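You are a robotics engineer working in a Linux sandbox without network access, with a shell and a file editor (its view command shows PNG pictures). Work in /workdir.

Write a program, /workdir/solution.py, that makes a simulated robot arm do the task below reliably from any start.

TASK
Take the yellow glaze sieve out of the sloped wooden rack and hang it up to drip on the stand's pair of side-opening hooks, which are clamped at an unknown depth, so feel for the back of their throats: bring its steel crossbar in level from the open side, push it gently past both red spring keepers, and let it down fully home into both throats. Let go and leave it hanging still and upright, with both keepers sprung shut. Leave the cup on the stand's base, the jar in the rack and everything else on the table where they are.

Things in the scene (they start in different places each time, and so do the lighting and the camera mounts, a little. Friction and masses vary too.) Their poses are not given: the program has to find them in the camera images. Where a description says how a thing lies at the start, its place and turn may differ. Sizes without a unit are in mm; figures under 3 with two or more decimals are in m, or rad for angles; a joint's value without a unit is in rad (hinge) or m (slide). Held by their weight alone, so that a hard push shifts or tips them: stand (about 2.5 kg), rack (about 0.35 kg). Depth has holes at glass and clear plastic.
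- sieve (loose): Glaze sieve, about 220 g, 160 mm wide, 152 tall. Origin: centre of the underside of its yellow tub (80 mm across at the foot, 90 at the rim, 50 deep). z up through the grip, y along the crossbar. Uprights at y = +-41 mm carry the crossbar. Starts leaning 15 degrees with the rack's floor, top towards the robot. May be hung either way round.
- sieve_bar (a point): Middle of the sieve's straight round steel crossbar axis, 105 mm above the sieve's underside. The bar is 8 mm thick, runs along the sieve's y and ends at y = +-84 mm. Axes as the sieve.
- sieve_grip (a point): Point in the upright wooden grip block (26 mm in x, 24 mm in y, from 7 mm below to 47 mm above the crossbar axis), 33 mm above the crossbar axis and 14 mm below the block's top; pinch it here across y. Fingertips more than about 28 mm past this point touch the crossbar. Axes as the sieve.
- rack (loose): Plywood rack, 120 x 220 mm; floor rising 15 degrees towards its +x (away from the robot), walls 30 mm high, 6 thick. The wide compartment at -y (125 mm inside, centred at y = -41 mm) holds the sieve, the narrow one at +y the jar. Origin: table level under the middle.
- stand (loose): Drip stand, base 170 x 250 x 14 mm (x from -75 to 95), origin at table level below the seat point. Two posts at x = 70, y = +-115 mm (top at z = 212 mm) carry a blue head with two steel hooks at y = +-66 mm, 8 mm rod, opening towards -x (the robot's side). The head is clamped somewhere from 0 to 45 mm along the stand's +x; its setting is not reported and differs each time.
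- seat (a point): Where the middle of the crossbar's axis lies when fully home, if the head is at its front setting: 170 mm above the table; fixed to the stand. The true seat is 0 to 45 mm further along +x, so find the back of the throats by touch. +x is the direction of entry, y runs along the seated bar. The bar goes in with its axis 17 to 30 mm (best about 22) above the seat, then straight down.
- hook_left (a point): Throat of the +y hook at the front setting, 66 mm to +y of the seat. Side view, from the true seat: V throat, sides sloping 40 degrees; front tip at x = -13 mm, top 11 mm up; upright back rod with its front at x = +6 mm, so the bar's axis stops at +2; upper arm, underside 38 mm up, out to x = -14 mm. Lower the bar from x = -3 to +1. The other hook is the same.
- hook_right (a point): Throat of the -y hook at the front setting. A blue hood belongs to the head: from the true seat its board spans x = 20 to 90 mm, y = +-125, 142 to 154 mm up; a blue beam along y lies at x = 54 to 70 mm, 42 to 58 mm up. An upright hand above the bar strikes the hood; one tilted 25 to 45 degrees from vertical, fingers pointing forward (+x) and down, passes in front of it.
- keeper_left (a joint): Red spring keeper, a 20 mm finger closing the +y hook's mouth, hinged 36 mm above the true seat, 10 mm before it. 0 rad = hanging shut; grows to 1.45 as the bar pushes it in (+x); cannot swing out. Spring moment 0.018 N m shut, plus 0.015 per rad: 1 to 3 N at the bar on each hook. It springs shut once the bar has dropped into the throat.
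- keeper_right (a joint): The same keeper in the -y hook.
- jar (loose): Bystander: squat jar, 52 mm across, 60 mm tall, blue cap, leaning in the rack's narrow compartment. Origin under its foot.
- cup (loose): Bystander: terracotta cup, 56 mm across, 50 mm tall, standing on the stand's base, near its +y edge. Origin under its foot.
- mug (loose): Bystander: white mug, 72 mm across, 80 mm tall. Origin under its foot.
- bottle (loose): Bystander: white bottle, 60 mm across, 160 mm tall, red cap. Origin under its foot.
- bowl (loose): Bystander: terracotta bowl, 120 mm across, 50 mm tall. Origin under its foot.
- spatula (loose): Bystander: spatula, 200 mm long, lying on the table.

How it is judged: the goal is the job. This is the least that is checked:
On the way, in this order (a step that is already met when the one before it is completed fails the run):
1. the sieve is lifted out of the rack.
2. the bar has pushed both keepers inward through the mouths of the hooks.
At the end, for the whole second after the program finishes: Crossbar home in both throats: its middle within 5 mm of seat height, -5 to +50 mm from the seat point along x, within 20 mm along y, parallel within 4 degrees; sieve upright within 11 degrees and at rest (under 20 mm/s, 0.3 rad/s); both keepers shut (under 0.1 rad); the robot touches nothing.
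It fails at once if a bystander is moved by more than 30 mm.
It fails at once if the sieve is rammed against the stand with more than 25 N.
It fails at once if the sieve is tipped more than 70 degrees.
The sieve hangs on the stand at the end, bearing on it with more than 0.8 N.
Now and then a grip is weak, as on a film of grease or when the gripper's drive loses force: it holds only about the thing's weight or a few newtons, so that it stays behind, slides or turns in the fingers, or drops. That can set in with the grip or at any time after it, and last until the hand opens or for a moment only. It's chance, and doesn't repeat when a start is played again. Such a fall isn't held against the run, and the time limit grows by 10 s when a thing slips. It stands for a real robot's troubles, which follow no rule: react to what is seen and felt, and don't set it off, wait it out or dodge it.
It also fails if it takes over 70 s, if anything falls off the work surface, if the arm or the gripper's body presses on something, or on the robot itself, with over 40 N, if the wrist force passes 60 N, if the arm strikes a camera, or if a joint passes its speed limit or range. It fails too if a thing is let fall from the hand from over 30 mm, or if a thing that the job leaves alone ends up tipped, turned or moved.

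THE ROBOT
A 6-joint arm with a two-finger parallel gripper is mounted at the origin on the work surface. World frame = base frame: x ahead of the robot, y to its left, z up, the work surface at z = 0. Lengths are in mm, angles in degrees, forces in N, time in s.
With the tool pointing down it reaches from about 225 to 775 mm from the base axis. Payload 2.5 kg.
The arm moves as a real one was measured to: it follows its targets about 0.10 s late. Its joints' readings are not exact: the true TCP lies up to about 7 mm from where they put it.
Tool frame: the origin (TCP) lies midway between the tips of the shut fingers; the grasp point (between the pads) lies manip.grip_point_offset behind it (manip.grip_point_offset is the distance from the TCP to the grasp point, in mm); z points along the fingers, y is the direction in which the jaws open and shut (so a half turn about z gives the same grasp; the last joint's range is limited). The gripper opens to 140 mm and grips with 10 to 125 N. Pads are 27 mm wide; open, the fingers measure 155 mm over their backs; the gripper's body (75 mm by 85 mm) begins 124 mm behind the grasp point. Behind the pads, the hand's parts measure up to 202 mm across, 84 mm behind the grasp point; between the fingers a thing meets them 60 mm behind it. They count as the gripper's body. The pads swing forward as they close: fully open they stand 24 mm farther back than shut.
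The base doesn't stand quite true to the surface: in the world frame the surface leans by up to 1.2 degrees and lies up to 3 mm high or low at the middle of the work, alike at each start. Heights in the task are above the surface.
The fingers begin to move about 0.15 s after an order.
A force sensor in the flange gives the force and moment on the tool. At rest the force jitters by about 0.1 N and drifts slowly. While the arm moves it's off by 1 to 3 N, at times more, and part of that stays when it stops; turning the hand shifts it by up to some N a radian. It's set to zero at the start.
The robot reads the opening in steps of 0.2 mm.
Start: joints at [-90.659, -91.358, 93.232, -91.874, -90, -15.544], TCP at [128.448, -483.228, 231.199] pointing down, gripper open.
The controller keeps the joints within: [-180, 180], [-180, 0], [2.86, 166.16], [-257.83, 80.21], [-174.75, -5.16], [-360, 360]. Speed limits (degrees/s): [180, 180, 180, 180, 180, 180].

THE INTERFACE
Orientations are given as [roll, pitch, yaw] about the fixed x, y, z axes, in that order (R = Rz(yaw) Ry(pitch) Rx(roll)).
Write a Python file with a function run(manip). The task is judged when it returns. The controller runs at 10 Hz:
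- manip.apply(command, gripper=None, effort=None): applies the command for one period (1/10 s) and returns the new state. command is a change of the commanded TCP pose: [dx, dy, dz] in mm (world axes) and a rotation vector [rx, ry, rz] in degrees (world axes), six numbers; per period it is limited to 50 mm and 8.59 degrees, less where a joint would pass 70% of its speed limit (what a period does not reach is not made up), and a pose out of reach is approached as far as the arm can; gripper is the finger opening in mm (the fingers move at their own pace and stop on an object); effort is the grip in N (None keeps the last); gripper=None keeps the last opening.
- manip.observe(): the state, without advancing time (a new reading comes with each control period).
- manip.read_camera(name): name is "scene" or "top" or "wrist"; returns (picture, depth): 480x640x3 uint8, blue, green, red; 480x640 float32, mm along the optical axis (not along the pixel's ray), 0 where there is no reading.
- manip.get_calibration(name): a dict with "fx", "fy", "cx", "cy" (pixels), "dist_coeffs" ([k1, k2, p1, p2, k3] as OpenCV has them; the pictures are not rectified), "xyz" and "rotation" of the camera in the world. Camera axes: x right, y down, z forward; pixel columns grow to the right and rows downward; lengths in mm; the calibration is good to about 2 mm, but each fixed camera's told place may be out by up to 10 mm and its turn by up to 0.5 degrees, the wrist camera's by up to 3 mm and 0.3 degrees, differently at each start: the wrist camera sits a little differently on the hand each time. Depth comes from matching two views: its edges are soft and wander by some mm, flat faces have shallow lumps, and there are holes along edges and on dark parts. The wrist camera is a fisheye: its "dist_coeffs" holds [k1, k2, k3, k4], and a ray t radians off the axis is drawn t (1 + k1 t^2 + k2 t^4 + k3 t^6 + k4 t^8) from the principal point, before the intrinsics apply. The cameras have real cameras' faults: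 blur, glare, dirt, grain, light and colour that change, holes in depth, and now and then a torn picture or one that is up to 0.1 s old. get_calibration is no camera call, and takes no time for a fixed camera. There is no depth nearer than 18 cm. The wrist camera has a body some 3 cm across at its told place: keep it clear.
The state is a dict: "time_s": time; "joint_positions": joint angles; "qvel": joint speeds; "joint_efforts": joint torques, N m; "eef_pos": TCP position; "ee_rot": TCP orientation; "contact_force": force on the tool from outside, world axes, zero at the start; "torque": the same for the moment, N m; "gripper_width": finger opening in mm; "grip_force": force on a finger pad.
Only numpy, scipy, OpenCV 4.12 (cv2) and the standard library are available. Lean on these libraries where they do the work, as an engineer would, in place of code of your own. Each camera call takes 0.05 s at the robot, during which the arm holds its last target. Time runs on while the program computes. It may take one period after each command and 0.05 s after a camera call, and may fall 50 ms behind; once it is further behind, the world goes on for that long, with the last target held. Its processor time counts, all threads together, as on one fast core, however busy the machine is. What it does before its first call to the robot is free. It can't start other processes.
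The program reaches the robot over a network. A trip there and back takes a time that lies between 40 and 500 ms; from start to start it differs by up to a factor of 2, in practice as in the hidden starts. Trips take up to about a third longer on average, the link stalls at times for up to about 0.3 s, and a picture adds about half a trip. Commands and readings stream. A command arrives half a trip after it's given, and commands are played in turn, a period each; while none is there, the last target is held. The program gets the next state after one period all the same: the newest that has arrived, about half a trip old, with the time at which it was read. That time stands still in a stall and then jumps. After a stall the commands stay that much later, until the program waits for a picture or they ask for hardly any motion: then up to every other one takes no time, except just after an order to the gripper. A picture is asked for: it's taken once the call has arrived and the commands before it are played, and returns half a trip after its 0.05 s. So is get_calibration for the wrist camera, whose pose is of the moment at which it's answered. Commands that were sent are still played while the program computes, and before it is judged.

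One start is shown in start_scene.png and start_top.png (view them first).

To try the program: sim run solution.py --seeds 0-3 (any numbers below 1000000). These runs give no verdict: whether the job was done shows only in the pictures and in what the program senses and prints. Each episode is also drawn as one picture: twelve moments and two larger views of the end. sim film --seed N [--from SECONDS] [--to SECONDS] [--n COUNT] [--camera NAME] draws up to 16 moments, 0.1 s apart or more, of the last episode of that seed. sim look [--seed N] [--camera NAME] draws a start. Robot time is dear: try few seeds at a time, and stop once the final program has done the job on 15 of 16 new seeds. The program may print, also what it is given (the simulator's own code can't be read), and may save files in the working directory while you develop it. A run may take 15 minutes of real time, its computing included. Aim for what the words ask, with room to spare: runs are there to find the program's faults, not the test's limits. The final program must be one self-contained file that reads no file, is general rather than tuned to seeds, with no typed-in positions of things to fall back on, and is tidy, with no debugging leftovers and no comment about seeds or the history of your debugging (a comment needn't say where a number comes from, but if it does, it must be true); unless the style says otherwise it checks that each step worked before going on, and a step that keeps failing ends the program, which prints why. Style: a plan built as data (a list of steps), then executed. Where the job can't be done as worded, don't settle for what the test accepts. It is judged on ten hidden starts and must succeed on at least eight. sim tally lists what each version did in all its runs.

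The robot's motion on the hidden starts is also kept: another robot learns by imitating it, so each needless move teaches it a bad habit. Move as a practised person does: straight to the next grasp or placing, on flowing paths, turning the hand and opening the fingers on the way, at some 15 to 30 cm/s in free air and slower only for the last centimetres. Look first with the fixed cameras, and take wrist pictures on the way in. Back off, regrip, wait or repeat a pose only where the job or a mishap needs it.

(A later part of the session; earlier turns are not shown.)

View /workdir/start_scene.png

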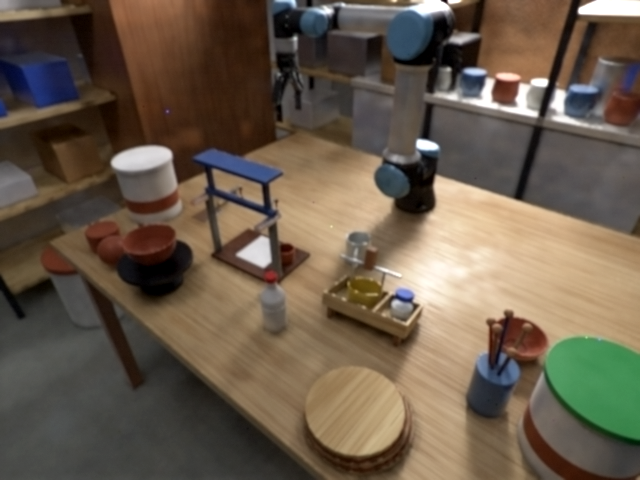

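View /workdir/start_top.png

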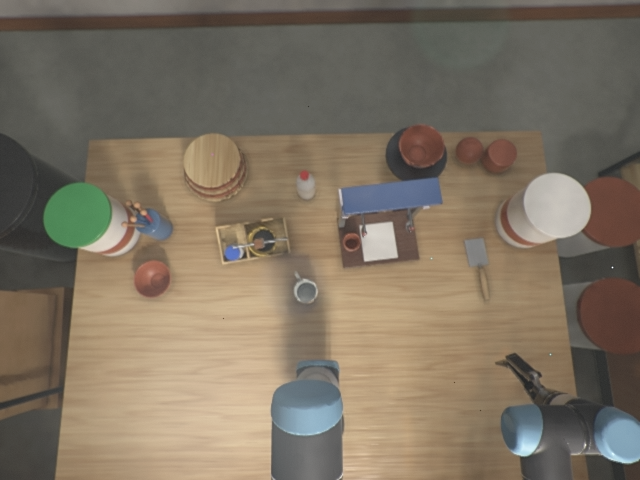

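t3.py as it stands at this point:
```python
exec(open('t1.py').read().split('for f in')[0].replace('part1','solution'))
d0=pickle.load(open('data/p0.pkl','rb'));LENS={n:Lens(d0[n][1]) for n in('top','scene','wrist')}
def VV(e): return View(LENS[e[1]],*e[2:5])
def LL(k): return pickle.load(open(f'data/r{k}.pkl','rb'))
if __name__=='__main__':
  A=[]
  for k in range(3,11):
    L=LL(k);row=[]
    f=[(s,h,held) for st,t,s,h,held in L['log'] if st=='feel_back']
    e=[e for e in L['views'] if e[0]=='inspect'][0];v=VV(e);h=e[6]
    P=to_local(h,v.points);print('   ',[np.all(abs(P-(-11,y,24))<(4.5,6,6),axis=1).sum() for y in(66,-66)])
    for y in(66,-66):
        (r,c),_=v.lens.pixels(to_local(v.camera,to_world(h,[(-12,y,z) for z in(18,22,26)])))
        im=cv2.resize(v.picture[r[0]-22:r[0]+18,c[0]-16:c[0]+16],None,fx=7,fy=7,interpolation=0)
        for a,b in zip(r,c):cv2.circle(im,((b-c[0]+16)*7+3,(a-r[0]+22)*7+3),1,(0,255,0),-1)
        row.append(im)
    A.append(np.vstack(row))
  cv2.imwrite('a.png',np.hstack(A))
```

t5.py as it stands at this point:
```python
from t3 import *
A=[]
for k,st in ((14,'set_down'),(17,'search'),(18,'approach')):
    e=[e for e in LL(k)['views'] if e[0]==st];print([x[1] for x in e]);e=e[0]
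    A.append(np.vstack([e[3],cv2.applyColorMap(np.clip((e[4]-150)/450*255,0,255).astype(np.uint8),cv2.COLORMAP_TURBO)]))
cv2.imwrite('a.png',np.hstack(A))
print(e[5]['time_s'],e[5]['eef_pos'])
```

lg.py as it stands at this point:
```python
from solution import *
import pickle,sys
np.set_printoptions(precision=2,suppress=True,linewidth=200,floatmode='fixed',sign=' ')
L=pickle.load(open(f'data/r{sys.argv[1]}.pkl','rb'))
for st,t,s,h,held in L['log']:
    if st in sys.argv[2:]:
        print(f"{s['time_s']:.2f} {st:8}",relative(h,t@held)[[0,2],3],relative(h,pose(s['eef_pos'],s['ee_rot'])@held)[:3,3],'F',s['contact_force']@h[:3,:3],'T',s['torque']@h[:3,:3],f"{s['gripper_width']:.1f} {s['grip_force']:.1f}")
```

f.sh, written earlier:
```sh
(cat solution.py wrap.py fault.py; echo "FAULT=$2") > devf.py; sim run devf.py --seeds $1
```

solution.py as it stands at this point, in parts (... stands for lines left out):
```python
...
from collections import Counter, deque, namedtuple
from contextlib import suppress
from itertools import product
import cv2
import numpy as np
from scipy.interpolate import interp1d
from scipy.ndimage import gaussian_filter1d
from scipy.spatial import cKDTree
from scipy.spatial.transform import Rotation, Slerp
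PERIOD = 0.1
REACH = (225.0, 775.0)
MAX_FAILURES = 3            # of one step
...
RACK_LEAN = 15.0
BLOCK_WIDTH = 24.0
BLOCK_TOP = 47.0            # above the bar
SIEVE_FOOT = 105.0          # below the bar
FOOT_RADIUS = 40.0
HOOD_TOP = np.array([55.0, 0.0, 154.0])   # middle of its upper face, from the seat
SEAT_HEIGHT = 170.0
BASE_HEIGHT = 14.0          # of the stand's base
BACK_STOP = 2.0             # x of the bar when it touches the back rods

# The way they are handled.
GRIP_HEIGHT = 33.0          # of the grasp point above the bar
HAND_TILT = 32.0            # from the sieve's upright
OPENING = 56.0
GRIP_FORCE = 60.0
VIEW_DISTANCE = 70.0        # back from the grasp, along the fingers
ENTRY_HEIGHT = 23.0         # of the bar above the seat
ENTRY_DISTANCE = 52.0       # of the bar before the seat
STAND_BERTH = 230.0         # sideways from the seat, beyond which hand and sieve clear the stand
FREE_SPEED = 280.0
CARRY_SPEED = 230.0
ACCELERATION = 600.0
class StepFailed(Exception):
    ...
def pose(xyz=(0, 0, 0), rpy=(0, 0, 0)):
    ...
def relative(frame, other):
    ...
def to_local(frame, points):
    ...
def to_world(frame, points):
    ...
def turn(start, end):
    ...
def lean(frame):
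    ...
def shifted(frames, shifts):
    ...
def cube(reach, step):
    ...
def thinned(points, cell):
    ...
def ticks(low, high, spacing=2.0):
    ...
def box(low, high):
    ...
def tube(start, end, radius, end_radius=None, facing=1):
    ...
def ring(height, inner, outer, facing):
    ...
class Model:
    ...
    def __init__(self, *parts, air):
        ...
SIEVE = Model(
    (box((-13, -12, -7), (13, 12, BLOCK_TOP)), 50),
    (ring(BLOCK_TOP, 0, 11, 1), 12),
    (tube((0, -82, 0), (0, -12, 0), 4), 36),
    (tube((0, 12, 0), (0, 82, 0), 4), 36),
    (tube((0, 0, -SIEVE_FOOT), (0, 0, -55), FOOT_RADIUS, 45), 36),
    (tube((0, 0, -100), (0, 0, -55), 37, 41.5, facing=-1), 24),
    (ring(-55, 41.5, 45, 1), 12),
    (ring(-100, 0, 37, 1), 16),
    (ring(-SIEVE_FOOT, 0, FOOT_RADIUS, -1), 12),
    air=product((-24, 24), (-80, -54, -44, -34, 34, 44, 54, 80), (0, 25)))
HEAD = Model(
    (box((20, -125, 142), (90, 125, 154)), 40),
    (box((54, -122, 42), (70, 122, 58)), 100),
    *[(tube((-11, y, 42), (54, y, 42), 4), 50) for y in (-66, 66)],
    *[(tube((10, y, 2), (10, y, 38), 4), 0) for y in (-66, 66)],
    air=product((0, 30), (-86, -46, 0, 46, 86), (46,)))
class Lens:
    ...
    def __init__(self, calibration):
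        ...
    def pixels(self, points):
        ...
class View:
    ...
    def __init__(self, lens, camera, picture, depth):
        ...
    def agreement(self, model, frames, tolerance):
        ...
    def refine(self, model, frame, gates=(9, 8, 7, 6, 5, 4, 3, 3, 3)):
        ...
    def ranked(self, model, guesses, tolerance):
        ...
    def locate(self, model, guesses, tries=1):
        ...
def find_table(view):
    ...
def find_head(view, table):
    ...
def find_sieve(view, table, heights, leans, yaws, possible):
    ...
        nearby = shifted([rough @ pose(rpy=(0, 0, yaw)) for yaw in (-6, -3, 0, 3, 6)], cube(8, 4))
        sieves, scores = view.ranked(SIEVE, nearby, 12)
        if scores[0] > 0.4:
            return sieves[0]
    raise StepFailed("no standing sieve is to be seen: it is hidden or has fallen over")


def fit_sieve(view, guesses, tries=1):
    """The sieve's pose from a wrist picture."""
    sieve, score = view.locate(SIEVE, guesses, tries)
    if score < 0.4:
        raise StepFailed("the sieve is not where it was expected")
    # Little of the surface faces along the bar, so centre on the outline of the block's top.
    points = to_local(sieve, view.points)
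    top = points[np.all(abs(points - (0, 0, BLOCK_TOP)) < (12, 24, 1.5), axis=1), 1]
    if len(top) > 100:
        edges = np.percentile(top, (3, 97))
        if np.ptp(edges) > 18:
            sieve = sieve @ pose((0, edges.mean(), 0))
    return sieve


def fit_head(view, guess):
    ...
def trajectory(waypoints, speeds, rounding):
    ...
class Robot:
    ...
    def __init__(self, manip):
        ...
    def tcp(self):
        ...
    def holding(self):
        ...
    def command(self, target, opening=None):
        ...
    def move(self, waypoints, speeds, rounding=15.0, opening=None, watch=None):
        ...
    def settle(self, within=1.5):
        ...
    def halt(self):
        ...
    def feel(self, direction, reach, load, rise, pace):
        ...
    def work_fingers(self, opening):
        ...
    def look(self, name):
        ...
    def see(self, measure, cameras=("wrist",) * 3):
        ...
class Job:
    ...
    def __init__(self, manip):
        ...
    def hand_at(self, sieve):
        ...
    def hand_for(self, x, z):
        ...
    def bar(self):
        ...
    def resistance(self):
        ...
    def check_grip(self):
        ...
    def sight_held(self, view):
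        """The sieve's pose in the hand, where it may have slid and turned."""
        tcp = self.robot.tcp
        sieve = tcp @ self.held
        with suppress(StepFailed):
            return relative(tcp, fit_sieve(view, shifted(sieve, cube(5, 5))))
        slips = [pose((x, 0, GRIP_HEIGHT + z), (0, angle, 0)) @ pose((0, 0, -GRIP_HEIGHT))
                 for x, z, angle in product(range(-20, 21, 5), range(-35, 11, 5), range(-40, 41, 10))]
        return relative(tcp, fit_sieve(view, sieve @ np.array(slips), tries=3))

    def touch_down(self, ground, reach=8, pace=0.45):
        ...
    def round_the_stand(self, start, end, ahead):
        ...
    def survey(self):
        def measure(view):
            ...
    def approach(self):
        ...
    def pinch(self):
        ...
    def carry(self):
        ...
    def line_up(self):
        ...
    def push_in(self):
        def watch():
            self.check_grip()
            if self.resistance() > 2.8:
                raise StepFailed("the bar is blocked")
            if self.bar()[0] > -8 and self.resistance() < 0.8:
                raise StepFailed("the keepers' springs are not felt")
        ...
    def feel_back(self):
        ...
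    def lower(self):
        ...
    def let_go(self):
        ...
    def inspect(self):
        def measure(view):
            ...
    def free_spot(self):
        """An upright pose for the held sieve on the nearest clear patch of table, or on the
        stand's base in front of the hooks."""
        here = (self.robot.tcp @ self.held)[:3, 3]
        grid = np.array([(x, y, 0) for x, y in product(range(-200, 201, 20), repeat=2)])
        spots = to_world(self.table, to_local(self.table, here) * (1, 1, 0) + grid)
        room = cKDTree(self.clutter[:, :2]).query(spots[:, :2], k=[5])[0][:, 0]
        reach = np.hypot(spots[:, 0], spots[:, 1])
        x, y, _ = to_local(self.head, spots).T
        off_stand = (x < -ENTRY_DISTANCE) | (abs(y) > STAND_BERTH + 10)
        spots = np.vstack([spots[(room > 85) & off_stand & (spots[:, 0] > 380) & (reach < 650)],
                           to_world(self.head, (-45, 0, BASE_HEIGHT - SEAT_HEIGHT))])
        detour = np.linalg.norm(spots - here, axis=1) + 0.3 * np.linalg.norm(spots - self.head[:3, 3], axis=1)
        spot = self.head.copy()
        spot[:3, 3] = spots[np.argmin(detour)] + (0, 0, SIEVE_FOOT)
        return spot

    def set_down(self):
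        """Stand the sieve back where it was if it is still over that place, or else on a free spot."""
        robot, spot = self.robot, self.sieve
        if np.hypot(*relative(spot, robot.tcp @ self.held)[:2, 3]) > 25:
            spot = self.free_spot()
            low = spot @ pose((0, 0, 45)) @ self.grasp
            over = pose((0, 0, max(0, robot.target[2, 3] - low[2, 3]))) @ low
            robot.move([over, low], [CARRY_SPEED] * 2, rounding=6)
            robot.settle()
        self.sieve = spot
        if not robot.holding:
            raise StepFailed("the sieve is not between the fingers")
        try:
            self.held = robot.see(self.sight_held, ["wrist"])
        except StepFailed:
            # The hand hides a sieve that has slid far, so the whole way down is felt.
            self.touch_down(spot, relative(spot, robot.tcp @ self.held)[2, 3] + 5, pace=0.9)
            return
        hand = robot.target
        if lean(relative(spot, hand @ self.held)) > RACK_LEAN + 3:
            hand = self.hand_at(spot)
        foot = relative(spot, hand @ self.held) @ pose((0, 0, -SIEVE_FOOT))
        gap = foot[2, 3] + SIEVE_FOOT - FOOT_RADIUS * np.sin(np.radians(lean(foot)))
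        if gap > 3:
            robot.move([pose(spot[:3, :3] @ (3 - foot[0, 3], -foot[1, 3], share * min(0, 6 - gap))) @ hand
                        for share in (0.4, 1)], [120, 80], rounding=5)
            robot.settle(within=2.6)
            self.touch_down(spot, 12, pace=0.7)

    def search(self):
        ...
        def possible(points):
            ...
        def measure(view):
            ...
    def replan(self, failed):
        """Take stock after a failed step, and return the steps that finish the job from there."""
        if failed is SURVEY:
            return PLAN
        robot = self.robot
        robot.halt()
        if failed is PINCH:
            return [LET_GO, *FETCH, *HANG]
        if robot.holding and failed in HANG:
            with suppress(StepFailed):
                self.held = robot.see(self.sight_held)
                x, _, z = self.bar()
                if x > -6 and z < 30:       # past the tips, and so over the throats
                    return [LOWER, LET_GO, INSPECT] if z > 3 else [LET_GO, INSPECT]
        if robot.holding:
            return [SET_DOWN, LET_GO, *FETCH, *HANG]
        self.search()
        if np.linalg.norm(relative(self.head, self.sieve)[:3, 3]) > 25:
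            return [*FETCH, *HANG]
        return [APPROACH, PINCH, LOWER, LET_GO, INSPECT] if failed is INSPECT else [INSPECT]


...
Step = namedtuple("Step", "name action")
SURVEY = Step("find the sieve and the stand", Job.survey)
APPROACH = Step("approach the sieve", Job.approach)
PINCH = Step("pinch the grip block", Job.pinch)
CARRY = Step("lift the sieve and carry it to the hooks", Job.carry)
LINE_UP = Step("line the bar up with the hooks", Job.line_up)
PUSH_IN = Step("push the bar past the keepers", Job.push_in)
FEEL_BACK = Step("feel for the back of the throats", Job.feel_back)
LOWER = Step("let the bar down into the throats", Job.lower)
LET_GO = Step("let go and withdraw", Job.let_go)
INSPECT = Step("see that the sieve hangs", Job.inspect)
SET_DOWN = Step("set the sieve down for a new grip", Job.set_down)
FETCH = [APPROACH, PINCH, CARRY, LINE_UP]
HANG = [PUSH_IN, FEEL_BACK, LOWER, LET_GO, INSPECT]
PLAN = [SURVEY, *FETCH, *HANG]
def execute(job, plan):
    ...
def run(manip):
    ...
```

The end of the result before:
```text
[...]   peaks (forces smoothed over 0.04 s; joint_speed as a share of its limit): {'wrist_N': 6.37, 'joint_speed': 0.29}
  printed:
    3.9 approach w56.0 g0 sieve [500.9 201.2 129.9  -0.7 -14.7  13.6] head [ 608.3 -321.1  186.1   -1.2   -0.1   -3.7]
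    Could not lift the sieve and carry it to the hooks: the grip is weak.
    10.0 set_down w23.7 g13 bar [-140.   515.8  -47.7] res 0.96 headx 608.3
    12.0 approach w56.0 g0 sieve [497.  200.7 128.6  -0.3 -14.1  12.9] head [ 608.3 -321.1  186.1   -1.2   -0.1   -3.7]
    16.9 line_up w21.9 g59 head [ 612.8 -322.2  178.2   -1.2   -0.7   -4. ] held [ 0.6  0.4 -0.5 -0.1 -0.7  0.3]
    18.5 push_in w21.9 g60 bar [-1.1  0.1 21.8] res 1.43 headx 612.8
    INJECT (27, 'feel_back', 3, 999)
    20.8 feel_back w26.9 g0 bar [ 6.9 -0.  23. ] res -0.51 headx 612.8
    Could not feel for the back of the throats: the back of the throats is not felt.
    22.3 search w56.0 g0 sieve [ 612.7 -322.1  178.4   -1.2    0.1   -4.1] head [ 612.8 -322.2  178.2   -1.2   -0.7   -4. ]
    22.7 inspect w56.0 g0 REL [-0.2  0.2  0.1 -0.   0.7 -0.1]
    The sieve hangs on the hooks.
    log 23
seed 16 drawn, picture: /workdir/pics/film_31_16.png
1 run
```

```bash
cd /workdir; cat > t5.py <<'E'
from t3 import *
A=[]
for k in (20,21):
    V_=LL(k)['views'];print([(i,x[0],x[1]) for i,x in enumerate(V_)]);row=[]
    for st in ('set_down','approach','search'):
        e=[e for e in V_ if e[0]==st and e[1]=='wrist'][-1];row.append(e[3])
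    A.append(np.hstack(row))
cv2.imwrite('a.png',np.vstack(A))
E
python3 t5.py; python3 lg.py 21 carry set_down | cut -c1-130;  python3 lg.py 23 carry set_down | head -22; python3 lg.py 20 carry | awk '{print $1,$(NF-1),$NF}' | tr '\n' ';'; python3 lg.py 20 set_down | awk 'NR%3==0'
```

View /workdir/a.png

```text
[(0, 'survey', 'top'), (1, 'approach', 'wrist'), (2, 'line_up', 'wrist'), (3, 'push_in', 'wrist'), (4, 'push_in', 'wrist'), (5, 'push_in', 'wrist'), (6, 'set_down', 'wrist'), (7, 'approach', 'wrist'), (8, 'approach', 'wrist'), (9, 'approach', 'wrist'), (10, 'search', 'wrist'), (11, 'search', 'top'), (12, 'search', 'scene')]
[(0, 'survey', 'top'), (1, 'approach', 'wrist'), (2, 'set_down', 'wrist'), (3, 'approach', 'wrist'), (4, 'approach', 'wrist'), (5, 'approach', 'wrist'), (6, 'search', 'wrist'), (7, 'search', 'top'), (8, 'search', 'scene')]
5.35 carry    [ 28.10 -40.11] [ 28.80 429.23 -42.72] F [ 1.54  0.80  1.56] T [ 0.16  1.17  0.07] 21.9 59.4
5.46 carry    [ 26.19 -31.89] [ 28.10 429.16 -42.03] F [ 1.90 -0.05 -3.10] T [ 0.13  2.12 -0.02] 21.9 59.2
5.56 carry    [ 23.01 -18.18] [ 26.80 429.19 -36.94] F [ 1.94 -0.01 -3.97] T [ 0.12  2.12 -0.02] 21.9 59.2
5.66 carry    [ 18.55   0.97] [ 24.45 429.19 -26.32] F [ 2.17  0.98 -4.07] T [ 0.16  1.96  0.00] 23.9 2.3
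5.76 carry    [ 13.42  22.02] [ 20.88 429.13 -10.28] F [ 2.29  0.88 -2.24] T [ 0.13  1.96 -0.02] 23.9 2.1
5.85 carry    [ 13.42  22.02] [  16.79  428.87    7.86] F [ 1.29 -0.06 -3.18] T [ 0.11  2.00 -0.05] 23.9 2.1
5.96 carry    [ 13.42  22.02] [  14.06  428.59   20.87] F [ 1.42  0.49 -1.15] T [ 0.11  1.90 -0.05] 23.9 2.0
6.29 set_down [ 13.65  21.15] [  13.19  428.59   21.46] F [ 1.62  0.18 -2.02] T [ 0.13  1.99 -0.03] 23.9 1.8
6.39 set_down [ 13.88  20.28] [  13.34  428.60   21.04] F [ 1.36 -0.13 -2.50] T [ 0.12  1.97 -0.02] 23.9 1.7
6.49 set_down [ 14.11  19.41] [  13.54  428.62   20.15] F [ 1.55  0.33 -2.53] T [ 0.12  1.96 -0.03] 23.9 1.7
6.58 set_down [ 14.34  18.54] [  13.74  428.61   19.34] F [ 1.51  0.04 -2.35] T [ 0.13  2.03 -0.03] 23.9 1.7
6.69 set_down [ 14.57  17.67] [  14.00  428.61   18.42] F [ 1.59  1.03 -2.05] T [ 0.13  2.02 -0.03] 23.9 1.7
6.79 set_down [ 14.80  16.80] [  14.23  428.60   17.56] F [ 1.53  0.89 -2.72] T [ 0.13  2.01 -0.03] 23.9 1.7
6.88 set_down [ 15.04  15.93] [  14.45  428.57   16.77] F [ 1.09  0.37 -2.48] T [ 0.13  2.02 -0.02] 23.9 1.7
6.99 set_down [ 15.27  15.06] [  14.69  428.61   15.81] F [ 0.51  0.03 -2.00] T [ 0.14  2.02 -0.02] 23.9 1.7
7.08 set_down [ 15.50  14.19] [  14.90  428.60   15.02] F [ 0.92 -0.00 -2.85] T [ 0.12  2.02 -0.02] 23.9 1.7
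7.18 set_down [ 15.73  13.32] [  15.13  428.59   14.14] F [ 1.18 -0.24 -2.18] T [ 0.13  2.02 -0.02] 23.9 1.7
7.29 set_down [ 15.96  12.45] [  15.38  428.59   13.23] F [ 1.71  0.17 -2.04] T [ 0.14  2.02 -0.03] 23.9 1.7
7.38 set_down [ 16.19  11.58] [  15.58  428.59   12.38] F [ 1.30  0.34 -2.04] T [ 0.13  2.02 -0.03] 23.9 1.7
7.49 set_down [ 16.42  10.71] [  15.85  428.59   11.47] F [ 1.58  0.32 -2.33] T [ 0.12  2.01 -0.04] 23.9 1.7
7.59 set_down [ 16.65   9.84] [  16.07  428.58   10.59] F [ 0.97  0.43 -2.48] T [ 0.12  2.01 -0.02] 23.9 1.7
7.62 set_down [ 16.88   8.97] [  16.13  428.60   10.31] F [ 0.77  0.53 -2.64] T [ 0.12  2.01 -0.01] 23.9 1.7
7.79 set_down [ 16.88   8.97] [  16.52  428.61    8.95] F [ 0.77  0.12 -2.56] T [ 0.12  2.01 -0.01] 23.9 1.7
7.89 set_down [ 17.11   8.10] [  16.62  428.59    8.49] F [ 1.18  0.22 -2.00] T [ 0.14  2.03 -0.02] 23.9 1.7
7.99 set_down [ 17.34   7.23] [  16.76  428.58    8.03] F [ 1.82  0.41 -2.27] T [ 0.13  2.01 -0.03] 23.9 1.7
8.09 set_down [ 17.57   6.36] [  16.97  428.59    7.13] F [ 1.72  0.64 -1.80] T [ 0.13  2.02 -0.03] 23.9 1.7
8.18 set_down [ 17.80   5.49] [  17.18  428.58    6.40] F [ 1.95  1.13 -2.08] T [ 0.13  2.02 -0.04] 23.9 1.7
8.29 set_down [ 18.03   4.62] [  17.44  428.57    5.46] F [ 0.92  0.52 -1.70] T [ 0.14  2.02 -0.03] 23.9 1.7
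8.39 set_down [ 18.26   3.75] [  17.66  428.58    4.59] F [ 0.39  0.42 -1.49] T [ 0.14  2.02 -0.02] 23.9 1.7
8.48 set_down [ 18.49   2.88] [  17.87  428.58    3.79] F [ 1.05  0.78 -1.48] T [ 0.14  2.02 -0.03] 23.9 1.7
8.59 set_down [ 18.72   2.01] [  18.13  428.58    2.86] F [ 1.36  0.60 -1.96] T [ 0.13  2.02 -0.04] 23.9 1.7
8.69 set_down [ 18.95   1.14] [  18.36  428.58    1.99] F [ 1.17  0.75 -1.61] T [ 0.13  2.02 -0.03] 23.9 1.7
8.79 set_down [ 19.18   0.27] [  18.59  428.59    1.12] F [ 1.08  0.49 -2.03] T [ 0.13  2.02 -0.03] 23.9 1.7
8.88 set_down [19.41 -0.60] [  18.80  428.57    0.31] F [ 0.96  0.83 -2.30] T [ 0.12  2.02 -0.02] 23.9 1.7
8.99 set_down [19.65 -1.47] [ 19.04 428.58  -0.65] F [ 1.39  0.61 -2.56] T [ 0.12  2.01 -0.02] 23.9 1.7
9.09 set_down [19.88 -2.34] [ 19.27 428.57  -1.51] F [ 1.49  0.24 -1.94] T [ 0.14  2.02 -0.03] 23.9 1.7
9.18 set_down [20.11 -3.21] [ 19.48 428.58  -2.31] F [ 1.48  0.56 -2.04] T [ 0.14  2.02 -0.03] 23.9 1.7
9.29 set_down [20.34 -4.08] [ 19.73 428.58  -3.27] F [ 0.88  0.29 -1.21] T [ 0.15  2.02 -0.01] 23.9 1.7
9.38 set_down [20.57 -4.95] [ 19.94 428.60  -4.06] F [ 0.90  0.24 -2.32] T [ 0.13  2.01 -0.02] 23.9 1.7
9.48 set_down [20.80 -5.82] [ 20.18 428.57  -4.89] F [ 1.46  0.31 -1.44] T [ 0.14  2.02 -0.02] 23.9 1.7
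9.59 set_down [21.03 -6.69] [ 20.43 428.58  -5.85] F [ 1.13  0.60 -1.80] T [ 0.15  2.02 -0.03] 23.9 1.7
9.68 set_down [21.26 -7.56] [ 20.62 428.59  -6.69] F [ 1.09  0.37 -1.46] T [ 0.15  2.02 -0.02] 23.9 1.7
9.78 set_down [21.49 -8.43] [ 20.87 428.59  -7.51] F [ 0.33  0.72 -1.03] T [ 0.16  1.72  0.03] 23.9 1.8
9.89 set_down [21.72 -9.30] [ 21.46 428.61  -7.76] F [ 1.02  1.26  2.36] T [ 0.25  0.81  0.13] 23.9 2.0
5.47 carry    [-142.18  -42.46] [-141.47  515.27  -45.15] F [ 4.81  4.35  2.59] T [-0.33  1.30  0.16] 22.6 43.1
5.58 carry    [-144.08  -33.82] [-142.16  515.07  -43.68] F [ 4.17  4.50  1.76] T [-0.30  1.36  0.13] 23.4 13.4
5.68 carry    [-147.26  -19.41] [-143.60  514.60  -37.30] F [ 3.52  4.42  1.18] T [-0.28  1.38  0.16] 23.4 11.9
5.78 carry    [-147.26  -19.41] [-145.91  513.77  -25.50] F [ 2.67  3.83  4.50] T [-0.19  1.08  0.19] 23.4 8.7
5.88 carry    [-147.26  -19.41] [-146.94  513.44  -19.73] F [ 4.55  5.37  2.55] T [-0.16  1.13  0.22] 23.2 11.8
6.17 set_down [-147.04  -20.28] [-147.25  513.29  -19.38] F [ 4.69  5.07  2.96] T [-0.13  0.96  0.19] 23.0 12.8
6.28 set_down [-146.82  -21.15] [-147.06  513.39  -19.68] F [ 3.18  4.79  4.92] T [-0.08  0.95  0.25] 23.0 13.1
6.37 set_down [-146.60  -22.02] [-146.91  513.50  -20.48] F [ 2.69  4.21  5.13] T [-0.09  0.98  0.25] 23.0 13.6
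6.37 set_down [-146.38  -22.89] [-146.91  513.50  -20.48] F [ 2.69  4.21  5.13] T [-0.09  0.98  0.25] 23.0 13.6
6.58 set_down [-146.38  -22.89] [-146.59  513.61  -21.81] F [ 2.68  4.86  5.01] T [-0.06  0.97  0.27] 23.0 14.3
6.67 set_down [-146.16  -23.76] [-146.40  513.64  -22.36] F [ 2.65  4.65  4.70] T [-0.07  0.96  0.26] 23.0 14.6
6.78 set_down [-145.95  -24.62] [-146.33  513.69  -22.72] F [ 3.06  4.09  4.88] T [-0.09  0.97  0.26] 23.0 14.8
6.88 set_down [-145.73  -25.49] [-146.16  513.73  -23.41] F [ 2.80  4.27  5.29] T [-0.09  0.95  0.25] 23.0 15.1
6.98 set_down [-145.51  -26.36] [-145.95  513.79  -24.24] F [ 3.11  4.10  5.79] T [-0.12  0.94  0.24] 23.2 13.2
7.08 set_down [-145.29  -27.23] [-145.73  513.87  -25.10] F [ 3.02  4.20  4.73] T [-0.13  0.96  0.21] 23.2 13.1
7.18 set_down [-145.07  -28.10] [-145.49  513.91  -25.97] F [ 3.42  3.83  4.78] T [-0.14  0.95  0.20] 23.2 13.1
7.28 set_down [-144.85  -28.97] [-145.28  514.01  -26.83] F [ 2.84  3.62  4.72] T [-0.14  0.96  0.20] 23.2 13.1
7.38 set_down [-144.63  -29.84] [-145.06  514.08  -27.69] F [ 3.04  3.82  4.50] T [-0.13  0.98  0.19] 23.2 13.1
7.48 set_down [-144.41  -30.71] [-144.85  514.16  -28.58] F [ 2.73  4.54  5.18] T [-0.11  0.97  0.21] 23.2 13.1
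7.58 set_down [-144.19  -31.58] [-144.64  514.22  -29.38] F [ 2.78  3.69  5.29] T [-0.16  0.95  0.19] 23.2 13.1
7.67 set_down [-143.97  -32.45] [-144.42  514.30  -30.24] F [ 2.56  3.71  5.00] T [-0.16  0.97  0.17] 23.4 13.1
7.78 set_down [-143.75  -33.32] [-144.19  514.36  -31.11] F [ 3.32  3.86  5.07] T [-0.16  0.95  0.19] 23.4 13.1
5.57 21.9 59.1;5.67 21.9 58.5;5.77 21.9 58.5;5.87 21.9 58.5;5.95 21.7 58.7;6.07 21.7 58.7;6.17 21.7 58.7;6.27 21.7 58.7;6.37 21.7 58.7;6.47 21.7 58.6;6.56 21.7 58.6;6.67 21.7 58.6;6.77 21.7 58.6;6.78 21.7 58.6;6.97 21.7 58.6;7.07 21.7 58.6;7.17 21.7 58.6;7.26 21.7 58.6;7.36 21.7 58.6;7.45 21.7 58.6;7.57 21.7 58.6;7.67 21.7 58.6;7.77 21.7 58.6;7.87 21.7 58.6;7.97 21.7 58.6;8.06 21.7 58.6;8.16 21.7 58.6;8.27 21.7 58.6;8.37 21.7 58.6;8.47 21.7 58.6;11.01 set_down [-27.14  23.65] [-11.02  -0.70  22.65] F [-0.81 -2.39 -4.57] T [-0.00  1.65  0.07] 23.9 59.0
11.31 set_down [-45.23  12.73] [-38.77  -3.98  22.40] F [ 0.37 -2.01 -3.68] T [-0.00  1.43  0.06] 23.9 59.0
11.61 set_down [-45.66  -9.49] [-45.49  -4.20  -0.31] F [ 0.03 -2.35 -2.05] T [ 0.02  1.03  0.06] 23.9 59.0
12.21 set_down [-45.66 -10.39] [-45.67  -4.01  -9.49] F [ 0.44 -3.18 -1.02] T [-0.00  0.99  0.09] 23.9 59.0
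12.51 set_down [-45.66 -13.09] [-45.68  -4.01 -11.76] F [ 0.16 -2.34 -1.05] T [ 0.01  1.01  0.06] 23.9 59.0
12.82 set_down [-45.66 -15.79] [-45.65  -4.03 -14.36] F [-0.13 -3.00 -0.73] T [ 0.01  1.02  0.08] 23.9 59.0
13.12 set_down [-45.66 -18.49] [-45.67  -4.00 -17.07] F [-0.08 -3.02 -0.56] T [-0.00  1.03  0.08] 23.9 59.0
13.41 set_down [-45.66 -21.19] [-45.67  -4.01 -19.71] F [ 0.46 -3.01 -1.26] T [ 0.00  1.00  0.08] 23.9 59.0
13.51 set_down [-45.66 -22.99] [-45.67  -3.99 -20.60] F [ 0.25 -3.06 -0.79] T [ 0.00  1.01  0.08] 23.9 59.0
14.00 set_down [-45.66 -24.79] [-45.68  -4.00 -22.97] F [-0.29 -2.71 -0.99] T [ 0.01  1.02  0.07] 23.9 59.0
14.31 set_down [-45.66 -27.49] [-45.67  -4.01 -25.32] F [-0.07 -3.47 -1.67] T [ 0.00  0.99  0.09] 23.9 59.0
14.62 set_down [-45.66 -30.19] [-45.68  -4.00 -28.11] F [ 0.91 -2.63 -2.45] T [ 0.01  0.97  0.07] 23.9 59.0
14.91 set_down [-45.66 -32.89] [-45.67  -4.02 -30.75] F [-0.47 -2.43 -1.55] T [ 0.02  1.00  0.07] 23.9 59.0
15.21 set_down [-45.66 -35.59] [-45.69  -4.04 -33.44] F [-0.04 -2.12 -1.41] T [ 0.02  1.00  0.05] 23.9 59.0
15.52 set_down [-45.66 -38.29] [-45.67  -4.02 -36.20] F [-0.20 -2.05 -1.09] T [ 0.02  1.01  0.06] 23.9 59.0
15.82 set_down [-45.66 -40.99] [-45.66  -4.03 -38.88] F [ 0.69 -2.64 -1.25] T [ 0.01  0.99  0.06] 23.9 59.0
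16.11 set_down [-45.66 -43.69] [-45.67  -3.99 -41.53] F [ 0.10 -2.85 -1.23] T [ 0.01  0.99  0.09] 23.9 59.0
16.41 set_down [-45.66 -46.39] [-45.66  -4.02 -44.21] F [ 0.18 -2.82 -0.98] T [ 0.00  1.01  0.08] 23.9 59.0
16.72 set_down [-45.66 -49.09] [-45.68  -4.00 -47.01] F [ 0.84 -2.41 -1.01] T [ 0.01  1.00  0.06] 23.9 59.0
17.02 set_down [-45.66 -51.79] [-45.68  -4.00 -49.71] F [ 0.83 -2.98 -1.24] T [ 0.01  1.00  0.07] 23.9 59.0
17.30 set_down [-45.66 -54.49] [-45.68  -4.01 -52.25] F [-0.15 -1.92 -1.39] T [ 0.02  1.01  0.05] 23.9 59.0
Exception ignored on flushing sys.stdout:
BrokenPipeError: [Errno 32] Broken pipe
```

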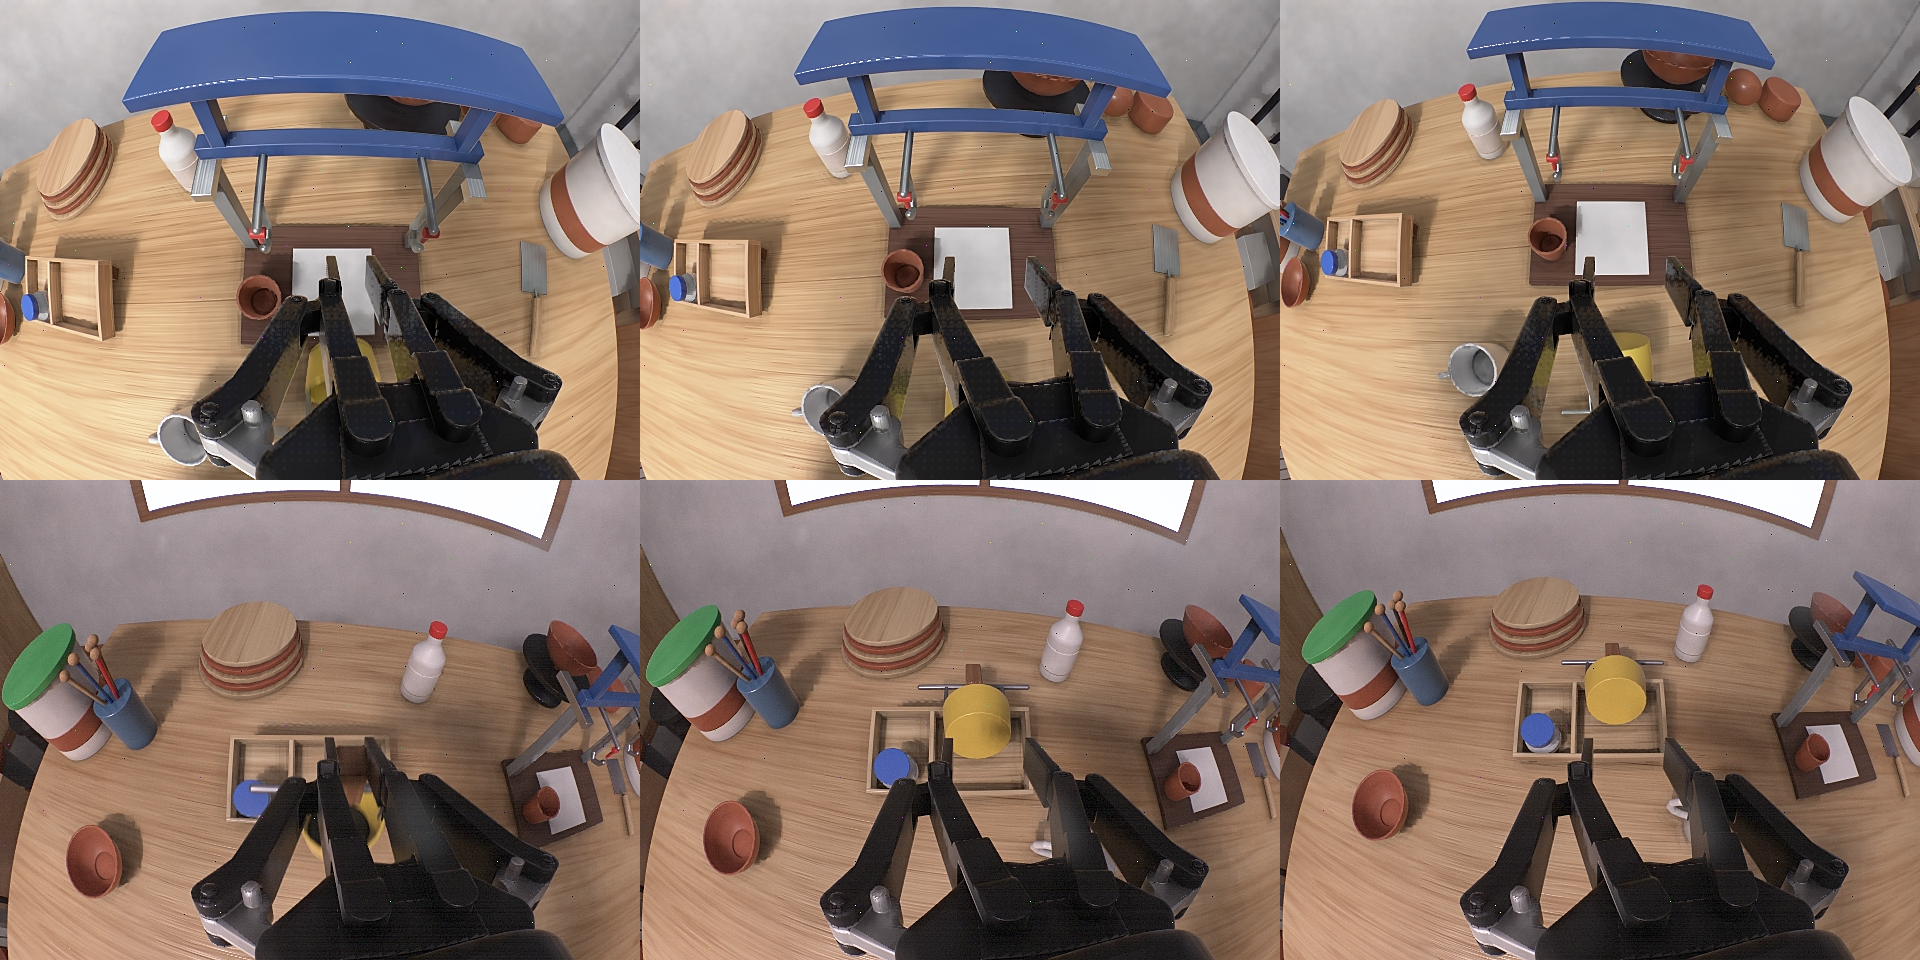

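```bash
cd /workdir; cat > t5.py <<'E'
from t3 import *
G=pose((0,0,33),(180,-32,0))@pose((0,0,18.8));A=[]
for k,st in ((21,'set_down'),(23,'set_down'),(14,'set_down'),(20,'push_in'),(20,'line_up'),(18,'line_up'),(5,'line_up')):
    e=[e for e in LL(k)['views'] if e[0]==st][0];v=VV(e);s=pose(e[5]['eef_pos'],e[5]['ee_rot'])@np.linalg.inv(G)
    slips = [pose((x, 0, 33 + z), (0, a, 0)) @ pose((0, 0, -33)) for x, z, a in product(range(-20, 21, 5), range(-35, 11, 5), range(-40, 41, 10))]
    f,sc=v.locate(SIEVE,s@np.array(slips),3);print(k,st,S(relative(s,f)),round(sc,2))
    im=v.picture.copy();im[~v.valid]//=2;(r,c),_=v.lens.pixels(to_local(v.camera,to_world(f,SIEVE.probes[:,:3])));im[r,c]=(0,255,0)
    A.append(cv2.resize(im[210:400,230:460],None,fx=2,fy=2))
cv2.imwrite('a.png',np.vstack([np.hstack(A[:3]),np.hstack(A[3:6])]))
E
python3 t5.py
```

View /workdir/a.png

```text
21 set_down [-17.88   5.65  -5.77   0.66  21.96   0.25] 0.32
23 set_down [ -4.72   0.11 -27.02   0.12  -0.24  -0.44] 0.34
14 set_down [ -4.05   0.   -29.14   0.54   2.54   0.27] 0.15
20 push_in [-14.56   5.66  -5.6   -0.18  16.87   2.01] 0.26
20 line_up [-2.38  1.56 -3.46 -0.09  2.98 -0.25] 0.56
18 line_up [-1.97  4.14 -3.45 -0.05  0.7   0.01] 0.69
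5 line_up [ 0.14  3.76  0.47 -0.09  0.38  0.13] 0.78
```

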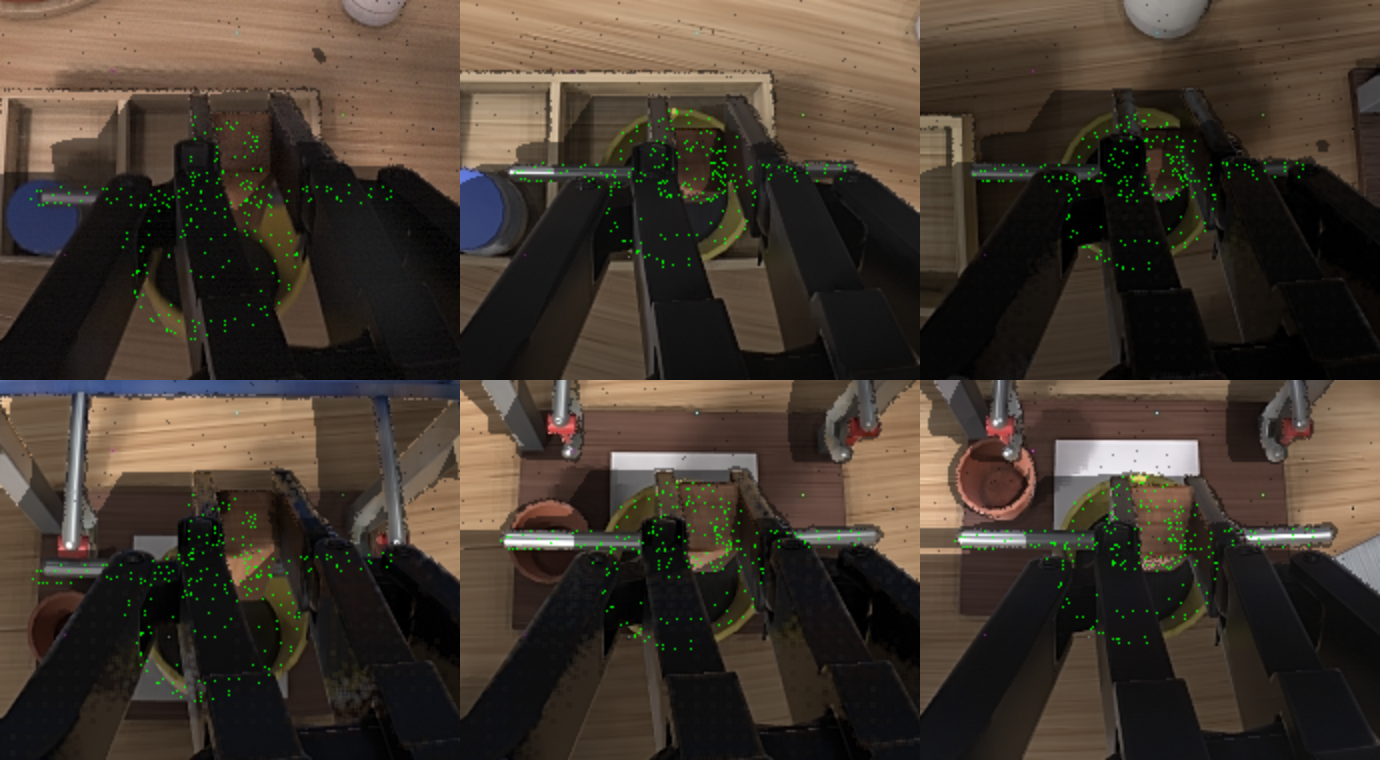

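```bash
cd /workdir; python3 - <<'E'
s=open('solution.py').read()
def rep(a,b):
    global s
    assert s.count(a)==1,a
    s=s.replace(a,b)
rep("def fit_sieve(view, guesses, tries=1):","def fit_sieve(view, guesses, tries=1, least_agreement=0.4):")
rep("    if score < 0.4:","    if score < least_agreement:")
rep("np.array(slips), tries=3))","np.array(slips), tries=3, least_agreement=0.12))")
rep("where it may have slid and turned.","where it may have slid and turned mostly out of sight.")
rep("HAND_TILT = 32.0","HAND_TILT = 30.0")
rep("            # The hand hides a sieve that has slid far, so the whole way down is felt.\n","            # With no telling how far it has slid, the whole way down is felt.\n")
rep("if lean(relative(spot, hand @ self.held)) > RACK_LEAN + 3:","if lean(hand @ self.held) > RACK_LEAN + 4:")
rep('''            robot.move([pose(spot[:3, :3] @ (3 - foot[0, 3], -foot[1, 3], share * min(0, 6 - gap))) @ hand
                        for share in (0.4, 1)], [120, 80], rounding=5)
''','''            # A sieve that has swung plumb has its foot over the rack's near wall: aim further in.
            across = min(46, 3 + lean(foot) / 2 - foot[0, 3])
            robot.move([pose(spot[:3, :3] @ (across, -foot[1, 3], down)) @ hand for down in (0, min(0, 6 - gap))],
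                       [80, 80], rounding=4)
''')
rep("robot.move([over, low], [CARRY_SPEED] * 2, rounding=6)","robot.move([over, low], [60 if self.bar()[0] > -25 and abs(self.bar()[1]) < 25 else 150, 100], rounding=4)")
rep("            robot.move([over, low], [60 if self.bar()[0] > -25 and abs(self.bar()[1]) < 25 else 150, 100], rounding=4)","            at_hooks = np.linalg.norm(self.bar()) < 45\n            robot.move([over, low], [50 if at_hooks else 150, 100], rounding=4)")
rep("(-45, 0, BASE_HEIGHT","(-38, 0, BASE_HEIGHT")
rep("if self.bar()[0] > -8 and self.resistance() < 0.8:","if self.resistance() < np.interp(self.bar()[0], (-12, -8), (0.5, 0.8), left=-np.inf):")
rep("self.held = robot.see(self.sight_held)\n                x, _, z","self.held = self.sight_held(robot.look(\"wrist\"))\n                x, _, z")
rep('robot.see(self.sight_held, ["wrist"])','self.sight_held(robot.look("wrist"))')
open('solution.py','w').write(s)
E
sh f.sh 13 "('grease','push_in',3,999)"; sh f.sh 14 "('weak','carry',2,999)"; sh f.sh 17 "('weak','carry',16,999)"
```

```text
seed 13: ran (26.13 s, 0.57 s of it while the program computed)
  peaks (forces smoothed over 0.04 s; joint_speed as a share of its limit): {'wrist_N': 6.69, 'joint_speed': 0.31}
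  printed:
    4.1 approach w56.0 g0 sieve [515.8 228.4 130.9  -0.6 -16.4  -5.8] head [ 562.3 -171.6  177.3   -0.6   -0.6   -5.2]
    8.7 line_up w21.9 g59 head [ 563.2 -183.1  176.3   -1.2   -1.    -6. ] held [-0.8 -1.4 -0.5  0.3  1.2 -0.1]
    INJECT ('grease', 'push_in', 3, 999)
    9.8 push_in w23.9 g59 bar [-10.1   0.   22.6] res 0.34 headx 563.2
    Could not push the bar past the keepers: the keepers' springs are not felt.
    13.8 set_down w23.9 g59 bar [-28.8  -2.2 -50.4] res -0.53 headx 563.2
    15.7 approach w56.0 g0 sieve [ 531.6 -188.5  125.1   -1.     0.3   -6.5] head [ 563.2 -183.1  176.3   -1.2   -1.    -6. ]
    18.7 line_up w21.9 g59 head [ 563.4 -183.   176.2   -1.2   -1.    -5.9] held [ 0.7 -1.5  0.   0.2 -0.5  0.3]
    20.3 push_in w21.9 g59 bar [-1.3  0.1 22. ] res 1.42 headx 563.4
    21.3 feel_back w21.9 g59 bar [ 2.   0.1 21.9] res 1.50 headx 563.7
    23.1 lower w21.9 g59 bar [-1.1  0.   0.3] res -0.55 headx 563.7
    24.7 inspect w56.0 g0 REL [-0.3 -0.3  0.1  0.4  0.4  0.2]
    The sieve hangs on the hooks.
    log 24
seed 13 drawn, picture: /workdir/pics/film_32_13.png
1 run
seed 14: ran (22.33 s, 0.49 s of it while the program computed)
  peaks (forces smoothed over 0.04 s; joint_speed as a share of its limit): {'wrist_N': 7.02, 'joint_speed': 0.31}
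  printed:
    3.9 approach w56.0 g0 sieve [528.1 150.  130.   -0.5 -15.2   6.5] head [ 564.5 -277.8  179.9   -1.     0.1    8.7]
    INJECT ('weak', 'carry', 2, 999)
    Could not lift the sieve and carry it to the hooks: the grip is weak.
    7.9 set_down w23.9 g2 bar [ 53.9 426.  -22.5] res 1.46 headx 564.5
    10.2 approach w56.0 g0 sieve [522.9 147.3 129.1  -0.5 -14.7   5.5] head [ 564.5 -277.8  179.9   -1.     0.1    8.7]
    14.8 line_up w21.9 g59 head [ 565.9 -281.1  175.8   -1.2   -0.5    7.9] held [ 0.4 -0.7 -0.5 -0.  -0.4  0.1]
    16.6 push_in w21.9 g59 bar [-0.7  0.2 22. ] res 1.37 headx 565.9
    17.7 feel_back w21.9 g59 bar [ 2.   0.2 21.9] res 1.55 headx 566.3
    19.2 lower w21.9 g59 bar [-1.1  0.1  1. ] res -0.38 headx 566.3
    20.9 inspect w56.0 g0 REL [-0.4  0.7  0.3  0.3  0.7  0.1]
    The sieve hangs on the hooks.
    log 25
seed 14 drawn, picture: /workdir/pics/film_33_14.png
1 run
seed 17: ran (23.42 s, 0.38 s of it while the program computed)
  peaks (forces smoothed over 0.04 s; joint_speed as a share of its limit): {'wrist_N': 6.28, 'joint_speed': 0.29}
  printed:
    2.6 approach w56.0 g0 sieve [ 503.  -276.   136.6   -1.1  -14.5    3.2] head [542.6 197.2 174.3  -0.7   0.2  -3.6]
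    INJECT ('weak', 'carry', 16, 999)
    Could not lift the sieve and carry it to the hooks: the grip is weak.
    10.3 set_down w23.9 g3 bar [ -53.5 -232.1  -64.8] res 0.66 headx 542.6
    12.4 approach w56.0 g0 sieve [461.4 -29.8 108.3  -0.9   0.2  -5.5] head [542.6 197.2 174.3  -0.7   0.2  -3.6]
    16.2 line_up w22.1 g56 head [552.2 194.3 171.6  -0.5  -1.   -3.7] held [ 0.2  0.1  0.1 -0.  -0.4 -0.2]
    17.9 push_in w21.9 g60 bar [-1.1 -0.  22. ] res 1.31 headx 552.2
    19.4 feel_back w21.9 g60 bar [ 2.  -0.  21.9] res 1.56 headx 553.9
    20.6 lower w21.9 g60 bar [-1.1 -0.   1.7] res -0.38 headx 553.9
    22.0 inspect w56.0 g0 REL [-1.5  0.8 -0.5  0.2  0.3  0.4]
    The sieve hangs on the hooks.
    log 26
seed 17 drawn, picture: /workdir/pics/film_34_17.png
1 run
```

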